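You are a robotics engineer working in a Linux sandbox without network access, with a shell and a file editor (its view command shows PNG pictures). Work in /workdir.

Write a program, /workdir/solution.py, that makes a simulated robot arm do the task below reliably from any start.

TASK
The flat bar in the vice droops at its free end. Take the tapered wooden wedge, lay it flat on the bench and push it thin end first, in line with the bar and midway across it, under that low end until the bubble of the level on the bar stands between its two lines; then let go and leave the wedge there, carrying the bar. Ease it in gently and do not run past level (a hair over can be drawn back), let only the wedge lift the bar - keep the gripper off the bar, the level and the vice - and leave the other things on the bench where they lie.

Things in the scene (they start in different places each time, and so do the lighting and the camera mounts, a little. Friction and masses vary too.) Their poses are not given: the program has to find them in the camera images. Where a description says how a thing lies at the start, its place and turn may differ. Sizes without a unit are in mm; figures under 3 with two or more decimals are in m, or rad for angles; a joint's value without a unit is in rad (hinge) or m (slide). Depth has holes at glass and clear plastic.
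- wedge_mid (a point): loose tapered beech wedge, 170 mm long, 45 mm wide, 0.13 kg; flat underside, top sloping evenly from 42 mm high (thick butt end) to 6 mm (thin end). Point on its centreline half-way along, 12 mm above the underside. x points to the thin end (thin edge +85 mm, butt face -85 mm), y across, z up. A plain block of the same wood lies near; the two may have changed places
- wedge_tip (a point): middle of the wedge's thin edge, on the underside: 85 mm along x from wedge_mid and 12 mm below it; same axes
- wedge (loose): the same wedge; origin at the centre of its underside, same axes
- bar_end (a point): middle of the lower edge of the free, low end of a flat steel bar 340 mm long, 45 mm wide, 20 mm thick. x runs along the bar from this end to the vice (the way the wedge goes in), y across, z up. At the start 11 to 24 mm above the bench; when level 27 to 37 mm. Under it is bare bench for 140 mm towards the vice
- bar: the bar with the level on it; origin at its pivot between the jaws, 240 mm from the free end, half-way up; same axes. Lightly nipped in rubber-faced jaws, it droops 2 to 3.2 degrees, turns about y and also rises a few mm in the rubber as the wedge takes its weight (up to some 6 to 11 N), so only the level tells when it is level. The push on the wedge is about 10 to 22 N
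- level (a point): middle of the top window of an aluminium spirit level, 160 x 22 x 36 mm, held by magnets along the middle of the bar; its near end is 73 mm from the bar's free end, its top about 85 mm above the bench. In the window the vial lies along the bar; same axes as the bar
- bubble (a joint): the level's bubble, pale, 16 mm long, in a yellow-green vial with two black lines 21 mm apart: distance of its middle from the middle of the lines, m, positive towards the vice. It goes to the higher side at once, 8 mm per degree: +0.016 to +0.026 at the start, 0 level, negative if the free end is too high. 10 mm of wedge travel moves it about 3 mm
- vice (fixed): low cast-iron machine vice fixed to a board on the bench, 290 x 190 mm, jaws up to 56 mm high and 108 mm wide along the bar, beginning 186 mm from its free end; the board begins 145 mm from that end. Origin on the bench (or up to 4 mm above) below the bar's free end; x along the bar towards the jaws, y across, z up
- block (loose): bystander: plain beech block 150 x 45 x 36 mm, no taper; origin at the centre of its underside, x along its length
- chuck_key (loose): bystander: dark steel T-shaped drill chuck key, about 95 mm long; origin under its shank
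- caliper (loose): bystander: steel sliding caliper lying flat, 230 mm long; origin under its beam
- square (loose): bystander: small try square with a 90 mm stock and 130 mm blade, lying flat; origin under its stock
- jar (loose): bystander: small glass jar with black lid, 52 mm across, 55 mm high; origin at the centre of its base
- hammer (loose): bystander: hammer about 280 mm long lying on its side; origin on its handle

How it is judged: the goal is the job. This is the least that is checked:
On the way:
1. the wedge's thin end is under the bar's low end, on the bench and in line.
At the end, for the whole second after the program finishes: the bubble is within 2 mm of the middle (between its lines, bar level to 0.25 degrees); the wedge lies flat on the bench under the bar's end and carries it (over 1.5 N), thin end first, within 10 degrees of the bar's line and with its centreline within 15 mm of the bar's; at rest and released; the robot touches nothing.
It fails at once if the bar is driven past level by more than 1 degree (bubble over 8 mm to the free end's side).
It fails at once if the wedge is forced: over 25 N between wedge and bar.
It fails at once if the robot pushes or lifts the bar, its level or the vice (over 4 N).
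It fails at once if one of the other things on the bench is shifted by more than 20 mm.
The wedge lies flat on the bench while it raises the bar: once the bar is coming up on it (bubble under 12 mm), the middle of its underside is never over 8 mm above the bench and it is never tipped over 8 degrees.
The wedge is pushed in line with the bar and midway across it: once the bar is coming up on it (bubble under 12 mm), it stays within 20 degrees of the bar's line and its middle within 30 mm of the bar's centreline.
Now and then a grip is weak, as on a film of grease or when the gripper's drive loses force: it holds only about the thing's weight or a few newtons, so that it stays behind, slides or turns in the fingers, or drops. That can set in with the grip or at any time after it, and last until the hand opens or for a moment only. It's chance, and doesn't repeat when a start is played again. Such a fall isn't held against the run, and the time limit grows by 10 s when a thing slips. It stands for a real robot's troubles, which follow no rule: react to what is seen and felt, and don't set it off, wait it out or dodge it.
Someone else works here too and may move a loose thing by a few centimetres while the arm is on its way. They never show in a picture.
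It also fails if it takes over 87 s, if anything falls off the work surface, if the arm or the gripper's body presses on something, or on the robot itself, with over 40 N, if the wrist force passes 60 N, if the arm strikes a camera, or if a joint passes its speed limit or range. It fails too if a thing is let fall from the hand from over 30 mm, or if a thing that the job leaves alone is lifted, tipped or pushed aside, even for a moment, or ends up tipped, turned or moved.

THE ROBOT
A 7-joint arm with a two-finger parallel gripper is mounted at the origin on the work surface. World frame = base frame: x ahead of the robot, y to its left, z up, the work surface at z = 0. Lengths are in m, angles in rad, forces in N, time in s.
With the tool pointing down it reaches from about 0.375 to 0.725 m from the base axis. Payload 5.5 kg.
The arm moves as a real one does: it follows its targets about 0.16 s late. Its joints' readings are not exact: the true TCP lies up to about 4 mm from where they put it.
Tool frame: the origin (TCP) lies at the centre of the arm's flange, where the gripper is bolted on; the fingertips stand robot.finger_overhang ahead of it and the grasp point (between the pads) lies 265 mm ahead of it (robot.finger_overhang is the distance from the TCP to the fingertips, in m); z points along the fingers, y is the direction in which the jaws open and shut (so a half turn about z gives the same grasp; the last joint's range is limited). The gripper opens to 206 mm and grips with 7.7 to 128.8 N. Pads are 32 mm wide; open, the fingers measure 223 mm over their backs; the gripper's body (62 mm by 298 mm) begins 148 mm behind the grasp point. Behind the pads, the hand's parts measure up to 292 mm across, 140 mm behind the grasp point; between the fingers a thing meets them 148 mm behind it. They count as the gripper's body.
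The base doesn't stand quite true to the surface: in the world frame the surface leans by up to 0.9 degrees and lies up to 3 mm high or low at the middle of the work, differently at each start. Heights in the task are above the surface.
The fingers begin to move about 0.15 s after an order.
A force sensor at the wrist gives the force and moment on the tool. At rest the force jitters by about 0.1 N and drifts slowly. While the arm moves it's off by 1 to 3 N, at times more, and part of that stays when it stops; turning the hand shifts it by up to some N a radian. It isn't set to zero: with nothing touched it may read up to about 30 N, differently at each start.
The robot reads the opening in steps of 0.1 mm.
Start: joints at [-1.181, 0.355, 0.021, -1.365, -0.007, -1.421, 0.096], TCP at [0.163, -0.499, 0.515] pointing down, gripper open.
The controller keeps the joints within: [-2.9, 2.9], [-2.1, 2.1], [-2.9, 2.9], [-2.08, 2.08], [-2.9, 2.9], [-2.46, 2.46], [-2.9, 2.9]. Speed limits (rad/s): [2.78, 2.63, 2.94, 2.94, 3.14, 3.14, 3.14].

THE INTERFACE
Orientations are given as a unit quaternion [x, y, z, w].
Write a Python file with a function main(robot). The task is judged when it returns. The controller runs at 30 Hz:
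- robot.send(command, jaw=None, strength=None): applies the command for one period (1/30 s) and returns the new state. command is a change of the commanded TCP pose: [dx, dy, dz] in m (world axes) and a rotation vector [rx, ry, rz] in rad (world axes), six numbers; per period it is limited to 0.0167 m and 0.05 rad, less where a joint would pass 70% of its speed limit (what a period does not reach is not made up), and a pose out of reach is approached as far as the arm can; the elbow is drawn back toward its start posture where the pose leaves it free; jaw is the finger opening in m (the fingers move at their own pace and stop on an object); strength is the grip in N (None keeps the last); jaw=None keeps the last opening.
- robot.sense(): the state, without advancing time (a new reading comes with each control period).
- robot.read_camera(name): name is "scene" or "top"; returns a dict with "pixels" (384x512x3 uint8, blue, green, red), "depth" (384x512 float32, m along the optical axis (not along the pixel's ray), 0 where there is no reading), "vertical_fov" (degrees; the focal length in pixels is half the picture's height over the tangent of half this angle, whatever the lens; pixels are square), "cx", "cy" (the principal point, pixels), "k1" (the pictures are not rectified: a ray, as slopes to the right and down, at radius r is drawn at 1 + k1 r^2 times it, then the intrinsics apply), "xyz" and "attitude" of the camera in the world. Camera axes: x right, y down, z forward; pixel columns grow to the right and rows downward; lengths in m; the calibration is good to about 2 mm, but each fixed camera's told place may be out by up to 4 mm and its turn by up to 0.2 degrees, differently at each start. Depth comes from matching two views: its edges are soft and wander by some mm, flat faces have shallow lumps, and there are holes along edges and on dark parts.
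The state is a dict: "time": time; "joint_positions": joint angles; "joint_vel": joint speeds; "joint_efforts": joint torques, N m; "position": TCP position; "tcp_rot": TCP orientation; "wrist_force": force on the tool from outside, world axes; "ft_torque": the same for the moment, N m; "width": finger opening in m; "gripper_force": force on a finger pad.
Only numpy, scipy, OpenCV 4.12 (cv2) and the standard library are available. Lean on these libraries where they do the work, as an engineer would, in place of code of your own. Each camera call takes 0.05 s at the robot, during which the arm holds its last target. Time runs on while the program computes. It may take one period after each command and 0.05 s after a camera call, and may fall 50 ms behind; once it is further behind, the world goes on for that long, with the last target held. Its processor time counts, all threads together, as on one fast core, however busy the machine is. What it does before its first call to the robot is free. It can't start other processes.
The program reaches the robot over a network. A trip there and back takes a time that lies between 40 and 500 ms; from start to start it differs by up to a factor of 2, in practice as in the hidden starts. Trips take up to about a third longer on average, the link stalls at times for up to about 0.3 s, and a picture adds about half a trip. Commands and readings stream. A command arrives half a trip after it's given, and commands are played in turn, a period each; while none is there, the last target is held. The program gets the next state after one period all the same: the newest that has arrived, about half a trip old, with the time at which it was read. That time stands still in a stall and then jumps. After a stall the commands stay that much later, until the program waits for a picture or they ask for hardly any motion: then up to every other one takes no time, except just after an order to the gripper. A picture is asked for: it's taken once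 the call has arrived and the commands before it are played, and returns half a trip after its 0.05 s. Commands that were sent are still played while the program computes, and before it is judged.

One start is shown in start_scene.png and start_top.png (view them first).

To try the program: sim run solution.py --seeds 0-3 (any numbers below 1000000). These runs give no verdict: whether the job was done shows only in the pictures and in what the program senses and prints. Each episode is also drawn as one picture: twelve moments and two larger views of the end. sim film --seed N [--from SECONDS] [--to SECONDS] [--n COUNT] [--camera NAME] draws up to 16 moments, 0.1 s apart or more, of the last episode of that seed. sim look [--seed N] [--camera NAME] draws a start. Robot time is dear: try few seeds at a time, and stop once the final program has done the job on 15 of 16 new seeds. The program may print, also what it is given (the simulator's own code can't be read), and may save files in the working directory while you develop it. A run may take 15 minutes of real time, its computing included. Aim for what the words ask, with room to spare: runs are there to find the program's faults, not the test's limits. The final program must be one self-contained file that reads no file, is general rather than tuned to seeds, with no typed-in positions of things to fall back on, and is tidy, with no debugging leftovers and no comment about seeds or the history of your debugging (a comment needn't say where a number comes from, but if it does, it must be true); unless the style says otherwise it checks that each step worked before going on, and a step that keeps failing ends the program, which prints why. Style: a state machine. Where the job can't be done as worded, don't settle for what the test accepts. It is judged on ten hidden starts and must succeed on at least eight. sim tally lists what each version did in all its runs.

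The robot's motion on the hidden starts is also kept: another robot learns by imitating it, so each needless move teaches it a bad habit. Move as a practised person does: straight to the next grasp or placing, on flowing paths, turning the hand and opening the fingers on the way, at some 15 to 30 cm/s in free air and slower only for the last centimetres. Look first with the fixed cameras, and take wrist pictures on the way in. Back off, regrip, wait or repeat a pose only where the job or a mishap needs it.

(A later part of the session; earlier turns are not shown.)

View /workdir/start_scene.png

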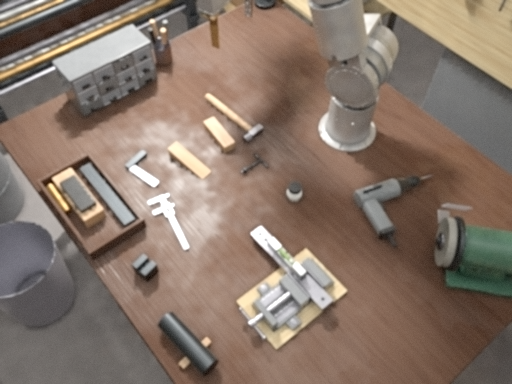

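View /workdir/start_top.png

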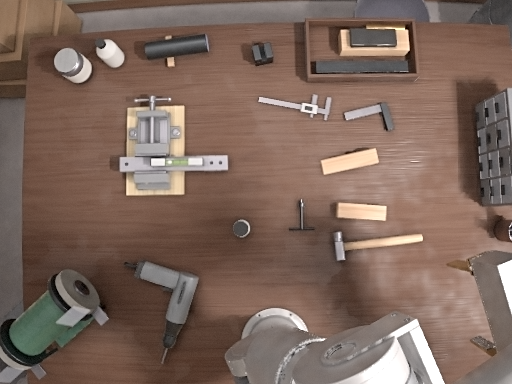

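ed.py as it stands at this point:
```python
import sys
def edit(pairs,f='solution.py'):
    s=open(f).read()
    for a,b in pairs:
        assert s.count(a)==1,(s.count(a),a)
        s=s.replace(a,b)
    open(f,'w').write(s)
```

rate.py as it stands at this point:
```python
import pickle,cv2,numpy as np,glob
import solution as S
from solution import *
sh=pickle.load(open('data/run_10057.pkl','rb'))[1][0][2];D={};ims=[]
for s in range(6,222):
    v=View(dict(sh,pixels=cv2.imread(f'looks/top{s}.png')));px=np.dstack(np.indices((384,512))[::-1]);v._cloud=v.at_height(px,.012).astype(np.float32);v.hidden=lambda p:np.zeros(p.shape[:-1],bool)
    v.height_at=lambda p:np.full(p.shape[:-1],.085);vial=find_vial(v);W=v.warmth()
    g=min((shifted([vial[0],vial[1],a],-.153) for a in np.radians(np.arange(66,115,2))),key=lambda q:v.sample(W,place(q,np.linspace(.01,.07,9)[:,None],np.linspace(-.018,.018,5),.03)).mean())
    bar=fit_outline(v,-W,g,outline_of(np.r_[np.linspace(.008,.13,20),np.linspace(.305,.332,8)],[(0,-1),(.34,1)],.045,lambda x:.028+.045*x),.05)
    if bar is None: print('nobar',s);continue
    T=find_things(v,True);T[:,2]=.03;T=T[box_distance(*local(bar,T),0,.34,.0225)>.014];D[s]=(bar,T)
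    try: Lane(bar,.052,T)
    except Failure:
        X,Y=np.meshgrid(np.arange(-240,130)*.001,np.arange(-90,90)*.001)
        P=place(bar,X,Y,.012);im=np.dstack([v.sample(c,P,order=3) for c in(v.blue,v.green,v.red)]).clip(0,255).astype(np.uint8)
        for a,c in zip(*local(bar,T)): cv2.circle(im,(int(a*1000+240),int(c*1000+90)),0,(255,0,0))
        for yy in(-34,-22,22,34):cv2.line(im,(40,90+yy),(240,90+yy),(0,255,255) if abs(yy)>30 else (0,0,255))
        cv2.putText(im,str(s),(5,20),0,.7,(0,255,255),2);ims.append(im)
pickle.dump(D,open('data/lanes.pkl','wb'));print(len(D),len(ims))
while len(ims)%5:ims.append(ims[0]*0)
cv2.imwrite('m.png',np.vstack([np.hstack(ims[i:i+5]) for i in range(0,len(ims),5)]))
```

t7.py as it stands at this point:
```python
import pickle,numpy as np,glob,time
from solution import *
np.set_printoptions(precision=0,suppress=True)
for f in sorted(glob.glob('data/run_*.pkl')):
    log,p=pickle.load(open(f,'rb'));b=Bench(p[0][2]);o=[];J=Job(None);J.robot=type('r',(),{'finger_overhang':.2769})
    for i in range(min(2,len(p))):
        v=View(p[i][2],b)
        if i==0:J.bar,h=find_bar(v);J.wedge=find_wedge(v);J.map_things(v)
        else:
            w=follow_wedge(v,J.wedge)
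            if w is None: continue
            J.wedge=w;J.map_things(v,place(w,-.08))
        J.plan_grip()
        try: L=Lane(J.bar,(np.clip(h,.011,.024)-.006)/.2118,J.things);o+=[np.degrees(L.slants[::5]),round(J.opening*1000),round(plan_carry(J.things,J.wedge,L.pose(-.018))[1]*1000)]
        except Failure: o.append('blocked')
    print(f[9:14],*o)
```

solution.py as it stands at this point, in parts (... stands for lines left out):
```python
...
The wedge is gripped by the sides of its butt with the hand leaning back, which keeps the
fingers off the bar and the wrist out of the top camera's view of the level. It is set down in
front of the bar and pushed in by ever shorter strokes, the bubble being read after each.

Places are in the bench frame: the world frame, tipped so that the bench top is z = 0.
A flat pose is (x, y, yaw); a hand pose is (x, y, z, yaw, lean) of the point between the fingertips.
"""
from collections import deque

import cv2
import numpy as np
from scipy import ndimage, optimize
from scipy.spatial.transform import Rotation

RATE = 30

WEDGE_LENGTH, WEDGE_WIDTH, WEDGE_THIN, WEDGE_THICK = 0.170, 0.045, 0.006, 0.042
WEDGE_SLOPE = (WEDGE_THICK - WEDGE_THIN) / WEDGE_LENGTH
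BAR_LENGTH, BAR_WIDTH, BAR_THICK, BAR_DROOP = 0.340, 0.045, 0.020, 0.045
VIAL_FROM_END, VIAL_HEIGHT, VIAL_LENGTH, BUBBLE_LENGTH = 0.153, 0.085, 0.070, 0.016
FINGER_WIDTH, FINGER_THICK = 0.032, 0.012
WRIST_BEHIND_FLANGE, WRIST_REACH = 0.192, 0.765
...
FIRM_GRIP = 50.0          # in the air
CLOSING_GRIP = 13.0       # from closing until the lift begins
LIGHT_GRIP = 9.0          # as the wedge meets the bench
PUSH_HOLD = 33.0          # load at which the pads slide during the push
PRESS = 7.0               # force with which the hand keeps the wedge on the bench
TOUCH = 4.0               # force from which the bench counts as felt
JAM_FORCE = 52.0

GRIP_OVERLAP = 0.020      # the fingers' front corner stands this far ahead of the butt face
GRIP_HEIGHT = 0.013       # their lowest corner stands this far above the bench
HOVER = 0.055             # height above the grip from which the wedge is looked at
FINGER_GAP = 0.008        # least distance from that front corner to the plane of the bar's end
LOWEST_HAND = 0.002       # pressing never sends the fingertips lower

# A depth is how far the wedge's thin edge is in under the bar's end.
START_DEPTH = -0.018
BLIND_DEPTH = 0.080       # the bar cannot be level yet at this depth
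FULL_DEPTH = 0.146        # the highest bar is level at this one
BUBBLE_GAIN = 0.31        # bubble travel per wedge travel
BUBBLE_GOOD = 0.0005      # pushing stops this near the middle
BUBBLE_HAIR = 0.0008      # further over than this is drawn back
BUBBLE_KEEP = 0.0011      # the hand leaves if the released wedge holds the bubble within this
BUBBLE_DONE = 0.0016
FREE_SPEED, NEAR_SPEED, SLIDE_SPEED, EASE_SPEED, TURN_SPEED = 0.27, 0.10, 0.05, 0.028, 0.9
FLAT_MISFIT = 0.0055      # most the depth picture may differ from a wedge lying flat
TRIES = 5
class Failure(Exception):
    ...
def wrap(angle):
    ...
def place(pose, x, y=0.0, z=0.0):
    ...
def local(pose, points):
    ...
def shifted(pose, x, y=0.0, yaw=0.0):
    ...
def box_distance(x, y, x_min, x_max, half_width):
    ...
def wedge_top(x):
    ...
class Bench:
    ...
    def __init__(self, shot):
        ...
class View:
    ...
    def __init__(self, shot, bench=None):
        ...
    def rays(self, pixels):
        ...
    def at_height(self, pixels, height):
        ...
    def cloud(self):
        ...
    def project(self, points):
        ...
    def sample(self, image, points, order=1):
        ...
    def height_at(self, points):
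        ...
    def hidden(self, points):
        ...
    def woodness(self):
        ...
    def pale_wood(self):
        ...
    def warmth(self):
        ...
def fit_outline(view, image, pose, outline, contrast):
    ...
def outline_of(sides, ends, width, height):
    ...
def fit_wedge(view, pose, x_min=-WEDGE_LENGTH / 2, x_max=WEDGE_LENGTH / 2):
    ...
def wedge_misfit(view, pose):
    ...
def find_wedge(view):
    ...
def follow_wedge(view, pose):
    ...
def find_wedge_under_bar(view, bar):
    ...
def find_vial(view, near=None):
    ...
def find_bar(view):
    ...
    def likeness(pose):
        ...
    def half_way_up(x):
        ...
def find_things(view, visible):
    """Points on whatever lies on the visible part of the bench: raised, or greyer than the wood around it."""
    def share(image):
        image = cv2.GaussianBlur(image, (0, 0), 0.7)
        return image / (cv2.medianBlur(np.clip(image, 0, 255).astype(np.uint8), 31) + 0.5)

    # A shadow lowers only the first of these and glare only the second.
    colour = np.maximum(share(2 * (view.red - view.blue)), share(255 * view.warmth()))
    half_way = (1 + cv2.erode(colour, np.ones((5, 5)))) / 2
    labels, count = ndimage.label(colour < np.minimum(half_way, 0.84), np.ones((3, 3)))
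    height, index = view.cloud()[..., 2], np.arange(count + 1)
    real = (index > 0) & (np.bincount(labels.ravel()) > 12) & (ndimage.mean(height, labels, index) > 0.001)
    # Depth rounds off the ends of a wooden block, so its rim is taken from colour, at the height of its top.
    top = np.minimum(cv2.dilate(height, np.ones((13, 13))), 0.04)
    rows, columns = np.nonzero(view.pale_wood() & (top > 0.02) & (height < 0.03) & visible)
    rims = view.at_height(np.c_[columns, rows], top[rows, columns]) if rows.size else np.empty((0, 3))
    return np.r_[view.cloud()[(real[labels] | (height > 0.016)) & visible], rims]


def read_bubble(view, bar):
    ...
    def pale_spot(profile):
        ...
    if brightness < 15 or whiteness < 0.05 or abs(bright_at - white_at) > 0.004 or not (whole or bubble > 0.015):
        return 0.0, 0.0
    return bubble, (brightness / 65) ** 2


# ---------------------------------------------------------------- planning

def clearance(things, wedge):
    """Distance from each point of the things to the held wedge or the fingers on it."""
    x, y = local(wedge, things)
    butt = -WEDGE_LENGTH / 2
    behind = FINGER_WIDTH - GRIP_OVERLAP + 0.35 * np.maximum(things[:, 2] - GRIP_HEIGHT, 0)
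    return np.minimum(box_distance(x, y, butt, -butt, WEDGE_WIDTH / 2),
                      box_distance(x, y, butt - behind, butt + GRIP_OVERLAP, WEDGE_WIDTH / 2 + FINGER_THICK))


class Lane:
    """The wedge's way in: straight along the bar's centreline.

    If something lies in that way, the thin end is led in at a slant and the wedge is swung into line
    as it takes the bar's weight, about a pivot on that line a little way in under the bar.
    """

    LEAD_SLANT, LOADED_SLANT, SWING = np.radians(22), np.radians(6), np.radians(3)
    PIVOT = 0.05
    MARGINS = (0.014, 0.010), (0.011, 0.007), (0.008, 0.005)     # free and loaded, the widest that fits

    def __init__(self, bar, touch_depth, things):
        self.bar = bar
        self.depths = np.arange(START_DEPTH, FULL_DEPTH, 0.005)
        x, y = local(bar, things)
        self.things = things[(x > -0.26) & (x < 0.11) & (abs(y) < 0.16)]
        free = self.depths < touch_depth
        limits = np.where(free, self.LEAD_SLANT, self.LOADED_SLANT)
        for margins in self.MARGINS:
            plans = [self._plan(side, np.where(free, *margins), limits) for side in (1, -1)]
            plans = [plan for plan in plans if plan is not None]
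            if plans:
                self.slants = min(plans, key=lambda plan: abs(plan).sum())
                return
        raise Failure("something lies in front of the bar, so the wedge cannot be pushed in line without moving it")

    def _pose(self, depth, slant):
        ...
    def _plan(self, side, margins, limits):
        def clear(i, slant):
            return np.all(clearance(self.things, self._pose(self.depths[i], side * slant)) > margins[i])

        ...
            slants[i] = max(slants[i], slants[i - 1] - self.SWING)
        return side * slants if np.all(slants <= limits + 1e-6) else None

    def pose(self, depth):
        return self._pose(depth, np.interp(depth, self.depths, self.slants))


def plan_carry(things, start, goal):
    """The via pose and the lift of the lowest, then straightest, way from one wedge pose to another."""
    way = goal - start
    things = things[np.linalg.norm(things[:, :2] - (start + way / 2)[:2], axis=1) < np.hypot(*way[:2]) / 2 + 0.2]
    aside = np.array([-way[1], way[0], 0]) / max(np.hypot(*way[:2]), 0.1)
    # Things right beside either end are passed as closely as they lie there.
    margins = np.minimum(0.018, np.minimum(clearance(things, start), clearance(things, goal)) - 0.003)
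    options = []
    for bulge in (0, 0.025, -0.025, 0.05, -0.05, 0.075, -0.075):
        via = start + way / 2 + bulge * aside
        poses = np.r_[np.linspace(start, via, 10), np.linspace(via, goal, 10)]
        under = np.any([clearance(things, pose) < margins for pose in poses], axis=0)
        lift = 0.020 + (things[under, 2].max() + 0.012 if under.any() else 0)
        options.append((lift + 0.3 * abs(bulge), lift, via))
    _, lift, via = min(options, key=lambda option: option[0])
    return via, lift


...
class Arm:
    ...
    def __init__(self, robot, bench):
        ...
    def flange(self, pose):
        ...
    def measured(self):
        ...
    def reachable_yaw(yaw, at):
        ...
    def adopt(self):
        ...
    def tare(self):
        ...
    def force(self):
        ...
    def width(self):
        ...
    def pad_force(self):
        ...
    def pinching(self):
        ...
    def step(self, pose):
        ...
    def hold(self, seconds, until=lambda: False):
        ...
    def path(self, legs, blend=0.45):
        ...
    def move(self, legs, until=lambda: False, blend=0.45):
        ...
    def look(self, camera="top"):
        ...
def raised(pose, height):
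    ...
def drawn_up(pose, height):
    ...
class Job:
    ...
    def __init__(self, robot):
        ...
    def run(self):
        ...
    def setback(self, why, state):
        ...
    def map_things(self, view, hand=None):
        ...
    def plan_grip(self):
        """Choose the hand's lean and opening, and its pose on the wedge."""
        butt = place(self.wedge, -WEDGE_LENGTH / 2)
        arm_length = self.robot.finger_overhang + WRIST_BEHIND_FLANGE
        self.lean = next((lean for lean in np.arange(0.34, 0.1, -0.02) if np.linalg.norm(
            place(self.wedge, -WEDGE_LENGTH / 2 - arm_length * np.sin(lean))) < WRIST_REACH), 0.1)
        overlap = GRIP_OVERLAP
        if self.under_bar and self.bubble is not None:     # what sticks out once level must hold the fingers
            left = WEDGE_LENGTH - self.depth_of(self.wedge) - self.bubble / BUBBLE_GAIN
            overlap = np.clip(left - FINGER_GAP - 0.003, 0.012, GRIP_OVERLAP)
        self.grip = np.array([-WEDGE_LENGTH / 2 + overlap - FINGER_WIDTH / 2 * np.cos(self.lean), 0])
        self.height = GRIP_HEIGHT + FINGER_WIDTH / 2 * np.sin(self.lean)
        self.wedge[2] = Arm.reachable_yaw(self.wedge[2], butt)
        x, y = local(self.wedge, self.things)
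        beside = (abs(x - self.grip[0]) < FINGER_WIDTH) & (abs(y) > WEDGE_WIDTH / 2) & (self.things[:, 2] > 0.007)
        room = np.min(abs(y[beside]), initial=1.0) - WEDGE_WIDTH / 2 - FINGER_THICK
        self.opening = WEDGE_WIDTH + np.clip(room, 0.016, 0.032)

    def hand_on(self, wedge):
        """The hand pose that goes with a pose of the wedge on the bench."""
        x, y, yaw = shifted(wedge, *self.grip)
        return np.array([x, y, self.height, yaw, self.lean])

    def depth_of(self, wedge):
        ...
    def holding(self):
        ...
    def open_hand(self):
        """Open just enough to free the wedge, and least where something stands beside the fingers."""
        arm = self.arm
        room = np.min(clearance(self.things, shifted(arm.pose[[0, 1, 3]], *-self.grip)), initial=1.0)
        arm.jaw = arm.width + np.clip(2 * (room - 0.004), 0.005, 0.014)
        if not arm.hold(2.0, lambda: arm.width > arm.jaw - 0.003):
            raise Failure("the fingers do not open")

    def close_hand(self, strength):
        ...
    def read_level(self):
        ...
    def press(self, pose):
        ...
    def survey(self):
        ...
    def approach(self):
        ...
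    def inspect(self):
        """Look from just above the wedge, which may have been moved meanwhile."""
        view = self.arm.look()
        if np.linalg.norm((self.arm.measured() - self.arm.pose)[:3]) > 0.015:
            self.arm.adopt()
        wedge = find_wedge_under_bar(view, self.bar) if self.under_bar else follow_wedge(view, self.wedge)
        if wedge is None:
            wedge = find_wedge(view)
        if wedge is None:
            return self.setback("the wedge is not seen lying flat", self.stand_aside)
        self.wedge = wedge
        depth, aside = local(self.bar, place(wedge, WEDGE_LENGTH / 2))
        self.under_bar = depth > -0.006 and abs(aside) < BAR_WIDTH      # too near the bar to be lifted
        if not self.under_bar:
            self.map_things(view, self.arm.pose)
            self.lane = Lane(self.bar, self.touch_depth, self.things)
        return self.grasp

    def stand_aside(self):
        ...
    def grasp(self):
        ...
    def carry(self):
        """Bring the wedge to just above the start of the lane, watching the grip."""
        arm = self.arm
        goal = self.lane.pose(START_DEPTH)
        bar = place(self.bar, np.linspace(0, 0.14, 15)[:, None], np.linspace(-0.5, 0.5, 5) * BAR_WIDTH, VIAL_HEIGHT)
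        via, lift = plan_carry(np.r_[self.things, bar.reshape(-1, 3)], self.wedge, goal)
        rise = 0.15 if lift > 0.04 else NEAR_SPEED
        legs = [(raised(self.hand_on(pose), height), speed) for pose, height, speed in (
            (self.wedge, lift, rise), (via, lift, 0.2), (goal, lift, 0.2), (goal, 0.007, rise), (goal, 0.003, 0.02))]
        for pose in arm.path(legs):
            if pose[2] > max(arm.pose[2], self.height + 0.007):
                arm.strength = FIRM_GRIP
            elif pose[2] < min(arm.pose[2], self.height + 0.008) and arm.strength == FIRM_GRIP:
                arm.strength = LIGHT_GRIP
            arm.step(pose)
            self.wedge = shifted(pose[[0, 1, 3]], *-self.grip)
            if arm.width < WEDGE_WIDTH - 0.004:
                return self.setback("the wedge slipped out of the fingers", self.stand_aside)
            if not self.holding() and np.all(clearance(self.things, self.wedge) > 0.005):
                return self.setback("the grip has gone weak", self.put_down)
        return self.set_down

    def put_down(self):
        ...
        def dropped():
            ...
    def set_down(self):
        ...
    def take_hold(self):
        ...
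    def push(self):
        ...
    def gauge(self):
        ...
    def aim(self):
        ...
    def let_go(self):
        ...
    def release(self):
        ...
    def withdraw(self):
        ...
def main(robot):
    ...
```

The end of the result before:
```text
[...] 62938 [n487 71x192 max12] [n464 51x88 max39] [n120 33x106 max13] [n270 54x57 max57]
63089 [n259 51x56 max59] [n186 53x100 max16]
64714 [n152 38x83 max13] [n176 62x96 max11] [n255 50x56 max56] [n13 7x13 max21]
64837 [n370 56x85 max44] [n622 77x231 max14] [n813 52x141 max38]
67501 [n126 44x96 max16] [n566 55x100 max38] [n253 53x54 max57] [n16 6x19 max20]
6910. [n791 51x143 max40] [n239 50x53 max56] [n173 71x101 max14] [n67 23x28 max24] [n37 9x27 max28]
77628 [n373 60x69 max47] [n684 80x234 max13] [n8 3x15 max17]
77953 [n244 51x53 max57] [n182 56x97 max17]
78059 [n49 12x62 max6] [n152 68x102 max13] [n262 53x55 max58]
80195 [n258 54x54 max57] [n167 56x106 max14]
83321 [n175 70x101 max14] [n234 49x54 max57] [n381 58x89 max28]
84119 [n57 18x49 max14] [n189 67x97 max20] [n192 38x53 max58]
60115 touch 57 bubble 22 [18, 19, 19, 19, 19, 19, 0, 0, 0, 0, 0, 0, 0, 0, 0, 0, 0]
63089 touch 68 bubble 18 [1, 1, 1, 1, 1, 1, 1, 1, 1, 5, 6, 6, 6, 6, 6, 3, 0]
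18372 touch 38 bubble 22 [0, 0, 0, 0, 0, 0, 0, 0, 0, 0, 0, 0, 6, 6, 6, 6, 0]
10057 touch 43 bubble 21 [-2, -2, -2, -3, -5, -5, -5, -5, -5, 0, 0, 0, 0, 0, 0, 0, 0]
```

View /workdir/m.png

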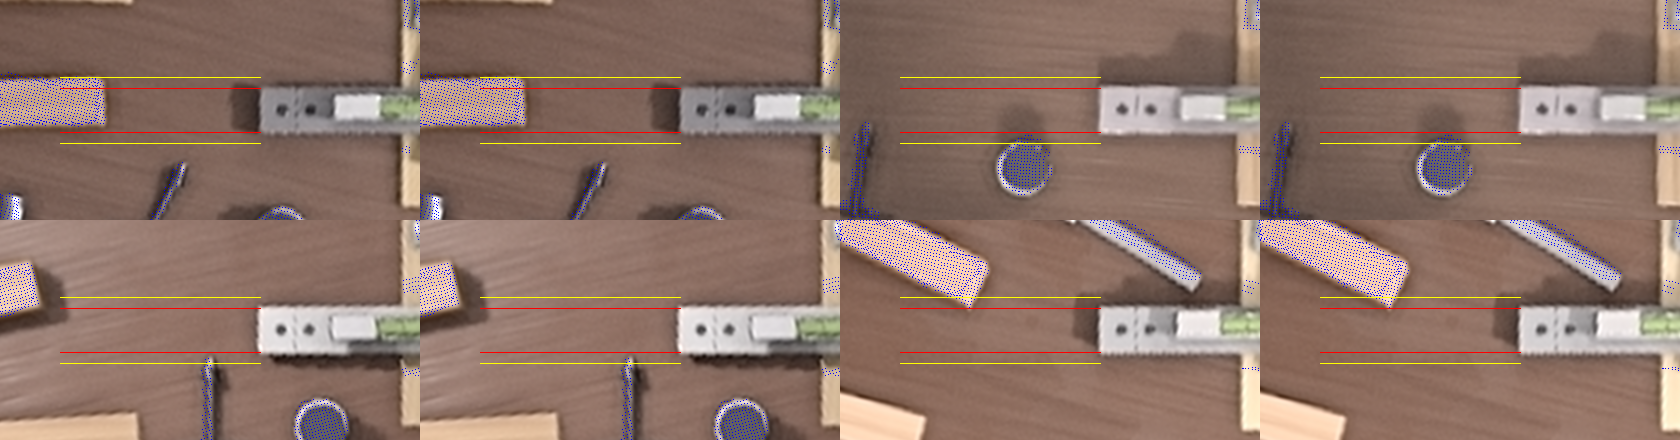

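```bash
cd /workdir && cp solution.py v_before_hold.py && python - <<'E'
from ed import edit
edit([
("from collections import deque\n","from collections import deque\nfrom itertools import product\nfrom typing import NamedTuple\n"),
("GRIP_HEIGHT = 0.013       # their lowest corner stands this far above the bench\n",""),
('''    """Points on whatever lies on the visible part of the bench: raised, or greyer than the wood around it."""
''','''    """Points on whatever lies on the visible part of the bench: raised, or greyer than the wood around it.

    Depth rounds off edges, so each point is given the greatest height close by.
    """
'''),
('''    # Depth rounds off the ends of a wooden block, so its rim is taken from colour, at the height of its top.
''','''    points = np.dstack([view.cloud()[..., :2], cv2.dilate(height, np.ones((7, 7)))])
    # The rim of a wooden block is taken from colour, at the height of its top.
'''),
("return np.r_[view.cloud()[(real","return np.r_[points[(real"),
('''def clearance(things, wedge):
    """Distance from each point of the things to the held wedge or the fingers on it."""
    x, y = local(wedge, things)
    butt = -WEDGE_LENGTH / 2
    behind = FINGER_WIDTH - GRIP_OVERLAP + 0.35 * np.maximum(things[:, 2] - GRIP_HEIGHT, 0)
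    return np.minimum(box_distance(x, y, butt, -butt, WEDGE_WIDTH / 2),
                      box_distance(x, y, butt - behind, butt + GRIP_OVERLAP, WEDGE_WIDTH / 2 + FINGER_THICK))
''','''class Hold(NamedTuple):
    """A way to hold the wedge's butt."""

    height: float           # of the fingers' lowest corner above the bench
    lean: float             # the most the hand leans back
    passes_over: float      # things lower than this go under the fingers

    def clearance(self, things, wedge):
        """Distance from each point of the things to the held wedge or the fingers on it."""
        x, y = local(wedge, things)
        butt = -WEDGE_LENGTH / 2
        behind = FINGER_WIDTH - GRIP_OVERLAP + np.tan(self.lean) * np.maximum(things[:, 2] - self.height, 0)
        fingers = box_distance(x, y, butt - behind, butt + GRIP_OVERLAP, WEDGE_WIDTH / 2 + FINGER_THICK)
        return np.minimum(box_distance(x, y, butt, -butt, WEDGE_WIDTH / 2),
                          np.where(things[:, 2] < self.passes_over, np.inf, fingers))


HOLDS = Hold(0.013, 0.34, -np.inf), Hold(0.022, 0.20, 0.019)     # the deep hold is the surer one
'''),
('''    """The wedge's way in: straight along the bar's centreline.''','''    """The wedge's way in, straight along the bar's centreline, and the hold that fits through it.'''),
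("np.radians(22), np.radians(6), np.radians(3)","np.radians(27), np.radians(6), np.radians(4)"),
("def __init__(self, bar, touch_depth, things):\n        self.bar = bar\n","def __init__(self, bar, touch_depth, things, slack=0.0):\n        self.bar = bar\n"),
('''        for margins in self.MARGINS:
            plans = [self._plan(side, np.where(free, *margins), limits) for side in (1, -1)]''',
'''        for self.hold, margins in product(HOLDS, self.MARGINS):
            plans = [self._plan(side, np.where(free, *margins) - slack, limits) for side in (1, -1)]'''),
("return np.all(clearance(self.things, self._pose(","return np.all(self.hold.clearance(self.things, self._pose("),
("def plan_carry(things, start, goal):","def plan_carry(things, start, goal, clearance):"),
("np.arange(0.34, 0.1, -0.02)","np.arange(self.lane.hold.lean, 0.1, -0.02)"),
("self.height = GRIP_HEIGHT +","self.height = self.lane.hold.height +"),
("    def hand_on(self, wedge):",'''    def room_around(self, wedge):
        """Distance from the held wedge and the fingers to the nearest thing."""
        return np.min(self.lane.hold.clearance(self.things, wedge), initial=1.0)

    def hand_on(self, wedge):'''),
("room = np.min(clearance(self.things, shifted(arm.pose[[0, 1, 3]], *-self.grip)), initial=1.0)","room = self.room_around(shifted(arm.pose[[0, 1, 3]], *-self.grip))"),
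("np.all(clearance(self.things, self.wedge) > 0.005)","self.room_around(self.wedge) > 0.005"),
("self.wedge, goal)\n","self.wedge, goal, self.lane.hold.clearance)\n"),
('''            self.map_things(view, self.arm.pose)
            self.lane = Lane(self.bar, self.touch_depth, self.things)''','''            self.map_things(view, self.arm.pose)
            self.lane = Lane(self.bar, self.touch_depth, self.things)'''),
])
E
sed -i 's/plan_carry(J.things,J.wedge,L.pose(-.018))/plan_carry(J.things,J.wedge,L.pose(-.018),L.hold.clearance)/; s/^        J.plan_grip()$//; s/J.things);o+=\[np/J.things);J.lane=L;J.plan_grip();o+=[L.hold.height,np/' t7.py; python t7.py
cat > opt2.py <<'E'
import pickle,numpy as np
from solution import *
from scipy.spatial import cKDTree
D=pickle.load(open('data/lanes.pkl','rb'));D={s:d for s,d in D.items() if s not in(29,205)}
for s,(bar,T) in D.items():
    t=cKDTree(T[:,:2]);n=t.query_ball_point(T[:,:2],.02,return_length=True);core=T[n>112]
    T[:,2]=.01
    if len(core): T[cKDTree(core[:,:2]).query(T[:,:2])[0]<.03,2]=.055
for slack in (0,.001,.002):
  b=[];h=[]
  for s in D:
    try:
        L=Lane(D[s][0],.052,D[s][1],slack)
        if L.hold.height>.02 or abs(L.slants).max()>.39:h.append((s,L.hold.height,round(np.degrees(abs(L.slants).max()))))
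    except Failure:b.append(s)
  print(slack,len(b),b,h)
E
python opt2.py
```

```text
10057 0.013 [-7. -7. -7. -6. -0. -0. -0.] 77 20 0.013 [-7. -7. -7. -6. -0. -0. -0.] 77 20
11348 blocked blocked
18372 0.022 [5. 5. 5. 3. 3. 3. 0.] 77 47 0.022 [7. 7. 7. 5. 5. 5. 0.] 77 45
31270 0.013 [0. 0. 0. 0. 0. 0. 0.] 77 20 0.013 [0. 0. 0. 0. 0. 0. 0.] 77 20
34651 0.013 [-8. -8. -8. -6. -6. -2. -0.] 77 72 0.013 [-7. -7. -7. -6. -6. -1. -0.] 77 73
35403 0.013 [0. 0. 0. 0. 0. 0. 0.] 77 72 0.013 [0. 0. 0. 0. 0. 0. 0.] 77 73
35856 0.013 [-4. -4. -4. -4. -4. -4. -4.] 77 20 0.013 [-2. -2. -2. -2. -2. -2. -2.] 77 20
36482 blocked blocked
36930 blocked blocked
39548 0.013 [0. 0. 0. 0. 0. 0. 0.] 77 44 0.013 [0. 0. 0. 0. 0. 0. 0.] 77 20
41472 blocked blocked
45032 0.013 [0. 0. 0. 0. 0. 0. 0.] 77 20 0.013 [0. 0. 0. 0. 0. 0. 0.] 77 20
48498 0.013 [0. 0. 0. 0. 0. 0. 0.] 70 20 0.013 [0. 0. 0. 0. 0. 0. 0.] 77 20
51257 0.013 [10. 10.  5.  0.  0.  0.  0.] 77 20 0.013 [11. 11.  6.  0.  0.  0.  0.] 77 20
52311 0.013 [0. 0. 0. 0. 0. 0. 0.] 77 20 0.013 [0. 0. 0. 0. 0. 0. 0.] 77 20
56695 blocked blocked
57718 0.013 [0. 0. 0. 0. 0. 0. 0.] 77 20 0.013 [0. 0. 0. 0. 0. 0. 0.] 77 20
60115 0.013 [21. 21. 21.  8.  0.  0.  0.] 77 20 0.013 [21. 21. 21.  8.  0.  0.  0.] 77 20
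62938 0.013 [0. 0. 0. 0. 0. 0. 0.] 77 20 0.013 [0. 0. 0. 0. 0. 0. 0.] 77 20
63089 blocked 0.013 [7. 7. 7. 7. 5. 5. 5.] 77 20
64714 0.013 [0. 0. 0. 0. 0. 0. 0.] 77 20 0.013 [0. 0. 0. 0. 0. 0. 0.] 77 20
64837 0.013 [8. 8. 6. 0. 0. 0. 0.] 77 71 0.013 [9. 9. 7. 0. 0. 0. 0.] 77 71
67501 blocked blocked
6910. 0.013 [0. 0. 0. 0. 0. 0. 0.] 77 20
77628 0.013 [-11.  -8.  -6.  -5.  -5.  -5.  -5.] 71 20 0.013 [-10.  -8.  -6.  -5.  -5.  -5.  -5.] 68 20
77953 blocked blocked
78059 0.013 [0. 0. 0. 0. 0. 0. 0.] 77 69 0.013 [0. 0. 0. 0. 0. 0. 0.] 77 69
80195 0.013 [1. 1. 1. 0. 0. 0. 0.] 77 20 0.013 [1. 1. 1. 0. 0. 0. 0.] 77 20
83321 blocked
84119 0.013 [0. 0. 0. 0. 0. 0. 0.] 77 20 0.013 [0. 0. 0. 0. 0. 0. 0.] 77 20
0 22 [19, 22, 33, 39, 58, 86, 94, 102, 123, 135, 157, 173, 175, 182, 184, 186, 187, 190, 192, 202, 206, 209] [(20, 0.022, 8), (73, 0.022, 7), (136, 0.022, 7), (161, 0.022, 8), (172, 0.022, 7), (199, 0.022, 8)]
0.001 21 [19, 22, 33, 39, 86, 94, 102, 123, 135, 157, 173, 175, 182, 184, 186, 187, 190, 192, 202, 206, 209] [(20, 0.022, 7), (58, 0.022, 21), (73, 0.022, 7), (136, 0.022, 9), (161, 0.022, 7), (172, 0.022, 7), (199, 0.022, 7)]
0.002 21 [19, 22, 33, 39, 86, 94, 102, 123, 135, 157, 173, 175, 182, 184, 186, 187, 190, 192, 202, 206, 209] [(20, 0.022, 7), (58, 0.022, 21), (73, 0.022, 6), (136, 0.022, 8), (161, 0.022, 8), (172, 0.022, 8), (199, 0.022, 8)]
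```

```bash
cd /workdir && python - <<'E'
from ed import edit
edit([("np.radians(27), np.radians(6), np.radians(4)","np.radians(24), np.radians(6), np.radians(4)"),
("(0.011, 0.007), (0.008, 0.005)","(0.011, 0.007), (0.007, 0.004)"),
('''            self.map_things(view, self.arm.pose)
            self.lane = Lane(self.bar, self.touch_depth, self.things)''','''            self.map_things(view, self.arm.pose)
            self.lane = Lane(self.bar, self.touch_depth, self.things, slack=0.001)    # two pictures never quite agree'''),
])
E
awk 'length>120' solution.py
cat > sv.txt <<'E'

def main(robot):
    J=Job(robot)
    try:
        print(J.survey().__name__, J.bar.round(3), J.wedge.round(3), J.bubble, J.lane.hold)
    except Failure as f: print(f)
E
cat solution.py sv.txt > devs.py; sim run devs.py --seeds 29,92,103,205 | grep -v drawn
cat solution.py wrap.txt > dev.py; sim run dev.py --seeds 0,6,73,161 > r.txt; cat r.txt | grep -v -E ' s  (aim|gauge|push)'; sim tally | tail -3
```

```text
seed 29: ran (1.77 s, 0.12 s of it while the program computed)
  peaks (forces smoothed over 0.04 s; joint_speed as a share of its limit): {'wrist_N': 0.06, 'joint_speed': 0.0}
  printed:
    approach [0.594 0.035 1.455] [ 0.412 -0.252  1.332] 0.022506186536719312 Hold(height=0.013, lean=0.34, passes_over=-inf)
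seed 92: ran (1.77 s, 0.07 s of it while the program computed)
  peaks (forces smoothed over 0.04 s; joint_speed as a share of its limit): {'wrist_N': 0.08, 'joint_speed': 0.0}
  printed:
    approach [ 0.461 -0.015  1.484] [ 0.442 -0.264  1.637] 0.023683544664088285 Hold(height=0.013, lean=0.34, passes_over=-inf)
seed 103: ran (1.93 s, 0.13 s of it while the program computed)
  peaks (forces smoothed over 0.04 s; joint_speed as a share of its limit): {'wrist_N': 0.05, 'joint_speed': 0.0}
  printed:
    approach [0.454 0.212 1.752] [ 0.573 -0.244  1.667] 0.019896551410744964 Hold(height=0.013, lean=0.34, passes_over=-inf)
seed 205: ran (1.79 s, 0.14 s of it while the program computed)
  peaks (forces smoothed over 0.04 s; joint_speed as a share of its limit): {'wrist_N': 0.1, 'joint_speed': 0.0}
  printed:
    approach [ 0.544 -0.025  1.414] [ 0.593 -0.229  1.512] 0.022568006933436933 Hold(height=0.013, lean=0.34, passes_over=-inf)
4 run
seed 0: ran (24.02 s, 0.32 s of it while the program computed)
  peaks (forces smoothed over 0.04 s; joint_speed as a share of its limit): {'wrist_N': 33.45, 'joint_speed': 0.19}
  printed:
      0.0 s  survey
      0.4 s  approach
      2.4 s  inspect
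      2.8 s  grasp
      4.5 s  carry
      6.3 s  set_down
             the bench is not felt through the wedge
      7.9 s  let_go
      9.2 s  inspect
      9.7 s  grasp
     11.4 s  carry
     12.4 s  set_down
             bubble +9.0 mm
             bubble +0.6 mm
             bubble -0.1 mm
     20.1 s  release
             bubble -0.2 mm
     20.9 s  withdraw
             bubble -0.0 mm
    done: the wedge carries the bar level
    key 10057
seed 6: ran (2.52 s, 0.18 s of it while the program computed)
  peaks (forces smoothed over 0.04 s; joint_speed as a share of its limit): {'wrist_N': 0.04, 'joint_speed': 0.0}
  printed:
      0.0 s  survey
    stopped: something lies in front of the bar, so the wedge cannot be pushed in line without moving it
    key 63089
seed 73: ran (21.87 s, 0.24 s of it while the program computed)
  peaks (forces smoothed over 0.04 s; joint_speed as a share of its limit): {'wrist_N': 30.77, 'joint_speed': 0.16}
  printed:
      0.0 s  survey
      0.5 s  approach
      2.5 s  inspect
      3.2 s  grasp
      5.3 s  carry
      7.5 s  set_down
             bubble +8.1 mm
             bubble +1.8 mm
             bubble -0.3 mm
     17.1 s  release
             bubble -0.2 mm
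     18.3 s  withdraw
             bubble +0.2 mm
    done: the wedge carries the bar level
    key 18372
seed 161: ran (20.52 s, 0.23 s of it while the program computed)
  peaks (forces smoothed over 0.04 s; joint_speed as a share of its limit): {'wrist_N': 32.58, 'joint_speed': 0.23}; upsets: ['wedge was moved 34 mm at 2.1 s']
  printed:
      0.0 s  survey
      0.4 s  approach
      2.8 s  inspect
      3.2 s  grasp
      5.0 s  carry
      7.2 s  set_down
             bubble +10.3 mm
             bubble +1.8 mm
             bubble -0.0 mm
     16.6 s  release
             bubble -0.1 mm
     17.4 s  withdraw
             bubble -0.0 mm
    done: the wedge carries the bar level
    key 61561
seed 0 drawn, picture: /workdir/pics/film_97_0.png
seed 73 drawn, picture: /workdir/pics/film_97_73.png
seed 161 drawn, picture: /workdir/pics/film_97_161.png
4 run
version 16, devs.py: 4 runs, on seeds 29,92,103,205; peak wrist force 0 N, highest fall 0 mm, largest shift of a thing to be left alone 0 mm
version 17, dev.py: 4 runs, on seeds 0,6,73,161; peak wrist force 34 N, highest fall 0 mm, largest shift of a thing to be left alone 3 mm
The program as it stands hasn't run.
```

```bash
cd /workdir && cat lg.py; python lg.py 10057 5.6 8.4 2; cat cl.py; cat be.py
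```

View /workdir/pics/film_97_0.png

```text
import pickle,sys,numpy as np
from scipy.spatial.transform import Rotation as R
np.set_printoptions(precision=2,suppress=True,linewidth=200)
log,pics=pickle.load(open('data/run_%s.pkl'%sys.argv[1],'rb'))
p=pics[0][1]['position'].copy();Rc=R.from_quat(pics[0][1]['tcp_rot']);f0=pics[0][1]['wrist_force'];t0=pics[0][1]['ft_torque']
for i,(c,j,s) in enumerate(log):
    p+=c[:3];Rc=R.from_rotvec(c[3:])*Rc
    if float(sys.argv[2])<=s['time']<=float(sys.argv[3]) and i%int(sys.argv[4])==0:
        print('%.2f'%s['time'],(p+Rc.apply([0,0,.2769]))*1000,(s['position']+R.from_quat(s['tcp_rot']).apply([0,0,.2769]))*1000,'F',s['wrist_force']-f0,'T',s['ft_torque']-t0,'w%.1f g%.1f'%(s['width']*1000,s['gripper_force']))
5.60 [ 513.   -199.05   35.79] [ 481.09 -261.39   35.72] F [ 1.95 -0.81  0.89] T [-1.18  0.06 -0.06] w44.9 g49.8
5.67 [ 517.65 -189.32   34.64] [ 486.89 -249.15   35.81] F [ 3.78 -0.97  1.4 ] T [-1.19  0.06 -0.07] w44.9 g49.8
5.74 [ 521.06 -182.19   32.31] [ 493.21 -235.76   36.  ] F [ 3.39 -2.05  1.61] T [-1.15  0.1  -0.06] w44.9 g49.8
5.79 [ 523.07 -177.97   29.08] [ 497.31 -227.2    36.11] F [ 3.1  -3.13  1.26] T [-1.18  0.13 -0.05] w44.9 g49.8
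5.88 [ 523.92 -176.15   25.68] [ 504.41 -213.04   36.17] F [ 3.55 -2.82  1.34] T [-1.17  0.14 -0.06] w44.9 g49.8
5.93 [ 524.12 -175.7    22.86] [ 509.1  -203.19   36.  ] F [ 4.95 -0.75  1.9 ] T [-1.11  0.15 -0.07] w44.9 g49.8
5.99 [ 524.13 -175.66   21.06] [ 513.23 -193.93   35.4 ] F [4.9  0.03 1.2 ] T [-1.03  0.15 -0.06] w44.9 g49.8
6.07 [ 524.13 -175.65   20.12] [ 517.42 -184.03   33.64] F [3.48 0.48 1.36] T [-0.95  0.15 -0.06] w44.9 g49.8
6.14 [ 524.13 -175.65   19.66] [ 520.49 -177.66   30.67] F [ 3.24  0.05 -0.14] T [-0.96  0.16 -0.06] w45.0 g9.0
6.21 [ 524.13 -175.65   19.47] [ 522.66 -175.7    28.44] F [ 2.79 -1.45  1.16] T [-0.77  0.17  0.02] w44.9 g9.0
6.28 [ 524.13 -175.64   19.43] [ 524.2  -176.05   26.92] F [ 2.57 -1.37  1.68] T [-0.71  0.18  0.04] w44.9 g9.0
6.33 [ 524.13 -175.64   19.4 ] [ 524.99 -176.86   25.41] F [ 2.84 -2.22  1.89] T [-0.9   0.23  0.01] w44.9 g7.0
6.39 [ 524.13 -175.64   19.14] [ 525.29 -177.14   23.78] F [ 3.08 -2.35  2.14] T [-0.86  0.21  0.02] w44.9 g6.1
6.47 [ 524.13 -175.64   18.63] [ 525.07 -177.01   21.79] F [ 3.42 -1.99  2.23] T [-0.95 -0.01 -0.12] w44.9 g6.1
6.54 [ 524.13 -175.63   18.09] [ 524.66 -176.82   20.77] F [ 3.38 -2.62  2.09] T [-0.95  0.   -0.12] w44.9 g6.1
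6.60 [ 524.13 -175.63   17.56] [ 524.32 -176.64   20.3 ] F [ 3.55 -2.43  2.05] T [-0.95  0.01 -0.12] w44.9 g6.1
6.67 [ 524.13 -175.62   17.03] [ 524.11 -176.55   20.05] F [ 3.68 -2.08  2.48] T [-0.92 -0.01 -0.11] w44.9 g6.1
6.72 [ 524.13 -175.62   16.49] [ 524.09 -176.58   19.9 ] F [ 4.05 -2.17  2.57] T [-0.91 -0.   -0.11] w44.9 g6.1
6.80 [ 524.13 -175.61   15.96] [ 524.05 -176.63   19.49] F [ 3.52 -2.2   2.41] T [-0.93 -0.   -0.11] w44.9 g6.1
6.88 [ 524.13 -175.61   15.43] [ 523.91 -176.62   18.85] F [ 3.79 -2.29  2.47] T [-0.93 -0.01 -0.11] w44.9 g6.1
6.93 [ 524.13 -175.6    14.89] [ 523.78 -176.51   18.27] F [ 3.48 -2.39  2.55] T [-0.99  0.04 -0.12] w44.9 g6.1
7.01 [ 524.13 -175.6    14.36] [ 523.9  -175.89   17.57] F [ 3.33 -2.63  2.33] T [-0.99  0.08 -0.09] w44.9 g6.1
7.06 [ 524.13 -175.59   13.83] [ 524.08 -175.46   17.14] F [ 3.25 -2.33  2.26] T [-0.96  0.11 -0.09] w44.9 g6.1
7.12 [ 524.13 -175.58   13.29] [ 524.26 -175.09   16.61] F [ 2.88 -2.02  2.57] T [-0.9   0.18 -0.04] w44.9 g6.1
7.20 [ 524.13 -175.58   12.76] [ 524.32 -174.99   16.04] F [ 2.79 -1.6   2.22] T [-0.83  0.27  0.02] w44.9 g6.1
7.27 [ 524.13 -175.57   12.23] [ 524.33 -175.05   15.53] F [ 2.62 -1.56  1.96] T [-0.83  0.24  0.03] w44.9 g6.1
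7.33 [ 524.13 -175.57   11.69] [ 524.4  -175.16   15.03] F [ 3.02 -2.1   2.01] T [-0.84  0.25  0.03] w44.9 g6.1
7.40 [ 524.13 -175.56   11.16] [ 524.44 -175.24   14.52] F [ 3.03 -1.74  2.62] T [-0.8   0.23  0.03] w44.9 g6.1
7.47 [ 524.13 -175.56   10.67] [ 524.32 -175.55   13.86] F [ 3.3  -1.88  2.07] T [-0.85  0.17 -0.03] w44.9 g6.1
7.53 [ 524.13 -175.56   10.44] [ 524.28 -175.69   13.44] F [ 3.43 -1.82  2.15] T [-0.87  0.16 -0.04] w44.9 g6.1
7.95 [ 524.13 -175.56   10.43] [ 524.1  -175.88   10.75] F [ 3.95 -2.02  2.15] T [-0.92  0.   -0.11] w44.9 g6.1
8.01 [ 524.13 -175.56   10.43] [ 524.09 -175.88   10.74] F [ 3.79 -2.03  2.34] T [-0.88  0.02 -0.1 ] w44.9 g6.1
8.08 [ 524.13 -175.56   10.43] [ 524.08 -175.88   10.74] F [ 4.06 -1.88  2.1 ] T [-0.86  0.01 -0.1 ] w44.9 g6.1
8.15 [ 524.13 -175.56   10.43] [ 524.08 -175.89   10.74] F [ 3.88 -1.65  2.2 ] T [-0.86  0.02 -0.1 ] w44.9 g6.1
8.20 [ 524.13 -175.56   10.43] [ 524.07 -175.91   10.73] F [ 3.98 -1.82  2.06] T [-0.85  0.02 -0.09] w44.9 g6.1
8.28 [ 524.13 -175.56   10.43] [ 524.01 -175.98   10.71] F [ 3.62 -1.97  1.8 ] T [-0.9   0.14 -0.05] w49.1 g0.0
8.35 [ 524.13 -175.56   10.43] [ 524.01 -175.97   10.7 ] F [ 3.14 -2.26  2.17] T [-0.9   0.18 -0.04] w56.5 g0.0
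import pickle,cv2,numpy as np,sys
from solution import *
np.set_printoptions(precision=1,suppress=True)
ims=[]
for a in sys.argv[1:]:
    k,z=a.split(':');z=float(z)
    log,p=pickle.load(open('data/run_%s.pkl'%k,'rb'));b=Bench(p[0][2]);J=Job(None);v=View(p[0][2],b);bar,h=find_bar(v);J.bar=bar;J.wedge=find_wedge(v);J.map_things(v)
    X,Y=np.meshgrid(np.arange(-600,60)*.0005,np.arange(-200,200)*.0005)
    P=place(bar,X,Y,z);im=np.dstack([v.sample(c,P,order=3) for c in(v.blue,v.green,v.red)]).clip(0,255).astype(np.uint8)
    x,y=local(bar,J.things)
    for a,c in zip(x*2000+600,y*2000+200): cv2.circle(im,(int(a),int(c)),1,(255,0,0))
    A=Arm.__new__(Arm);A.robot=type('r',(),{'finger_overhang':.2769});A.bench=b
    for c,j,s in log[::2]:
        A.state=s;h=A.measured()
        if h[2]-.005<z:
            for sg in(-1,1):
                for dx in(-.016-.35*(z-h[2]),.016):
                    q=local(bar,place(h[[0,1,3]],dx,sg*(s['width']/2+.010)));cv2.circle(im,(int(q[0]*2000+600),int(q[1]*2000+200)),1,(0,0,255) if s['gripper_force']>0 else (0,255,255))
    ims.append(im)
log,p=pickle.load(open('data/exp1.pkl','rb'));s,c,_=p[6];v=View(c);R=Rotation.from_quat(s['tcp_rot'])
X,Y=np.meshgrid(np.arange(660)*.00025+.125,np.arange(-200,200)*.00025)
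P=s['position']+R.apply(np.stack([X*0,Y,X],-1).reshape(-1,3)).reshape(*X.shape,3);P[...,2]+=.016
im=np.dstack([v.sample(c,P,order=3) for c in(v.blue,v.green,v.red)]).clip(0,255).astype(np.uint8)
for y in(-33.5,-22.5,22.5,33.5):cv2.line(im,(0,int(200+4*y)),(660,int(200+4*y)),(0,0,255))
ims.append(im)
while len(ims)%3:ims.append(im*0)
cv2.imwrite('m.png',np.vstack([np.hstack(ims[i:i+3]) for i in range(0,len(ims),3)]))
import pickle,cv2,numpy as np,sys,glob
from solution import *
np.set_printoptions(precision=1,suppress=True,linewidth=220,sign=' ')
def prof(v,bar):
    vial=find_vial(v,place(bar,.153,0,.085))
    if vial is None: return None
    x=np.arange(-120,121)*.0005;y=np.linspace(-.003,.003,5)
    P=place(shifted(bar,.153,local(bar,vial)[1]),x[:,None],y,.085)
    if v.hidden(P[30:-30]).any(): return None
    return x*1000,[v.sample(c,P).mean(1) for c in(v.blue,v.green,v.red)]
def ends(x,l):
    t=(np.percentile(l,80)+np.percentile(l,15))/2;i=np.flatnonzero(l>t);a,b=i[0],i[-1]
    return np.interp(t,l[a-1:a+1],x[a-1:a+1]),np.interp(t,l[b:b+2][::-1],x[b:b+2][::-1])
def hump(x,p,m):
    s=abs(x-m)<30;x=x[s];p=p[s];p=(p-np.median(p))/np.ptp(p)
    f=optimize.least_squares(lambda c:c[1]+c[3]*(x-m)/30+c[2]*np.exp(-((x-c[0])/6.7)**2)-p,[x[ndimage.uniform_filter1d(p,20).argmax()],0,1,0],loss='soft_l1',f_scale=.1);return f.x[0]
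def est(v,bar):
    r=prof(v,bar)
    if r is None: return None
    x,(b,g,r)=r
    e1=ends(x,g-b);e2=ends(x,(g-b)/g);m=np.mean(e2)
    d=ndimage.gaussian_filter1d(r+g+b,2,order=1)
    L=abs(x-m+35)<7;Rr=abs(x-m-35)<7
    def cen(mask,dd):
        w=np.clip(dd*mask-.5*(dd*mask).max(),0,None);return (w*x).sum()/w.sum()
    e3=(cen(L,-d),cen(Rr,d))
    return np.array([np.mean(e1),m,np.mean(e3),hump(x,b,m),hump(x,b/g,m),hump(x,g,m),np.diff(e2)[0],np.diff(e3)[0]])
A=[]
for f in sorted(glob.glob('data/run_*.pkl')):
    log,p=pickle.load(open(f,'rb'))
    if len(p)<6: continue
    b=Bench(p[0][2]);bar,h=find_bar(View(p[0][2],b))
    E=[est(View(sh,b),bar) if n==w else None for (n,s,sh),w in zip(p[-3:],('top','top','scene'))]
    if any(e is None for e in E): continue
    o=[View(sh,b).origin for n,s,sh in p[-2:]]
    tn=[(local(bar,oo)[0]-.153)/(oo[2]-.085) for oo in o]
    print(f[9:14],*E,np.round(tn,2)*10);A.append(E)
A=np.array(A)
for mi,mn in enumerate(('G-B','ratio','lum')):
  for bi,bn in enumerate(('blue','ratio','green')):
    B=A[:,:,3+bi]-A[:,:,mi]
    print(mn,bn,'top mean %.2f sd %.2f | top-top %.2f | scene-top %.2f sd %.2f max %.2f'%(B[:,:2].mean(),B[:,:2].std(),(B[:,0]-B[:,1]).std(),(B[:,2]-B[:,1]).mean(),(B[:,2]-B[:,1]).std(),abs(B[:,2]-B[:,1]).max()))
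```

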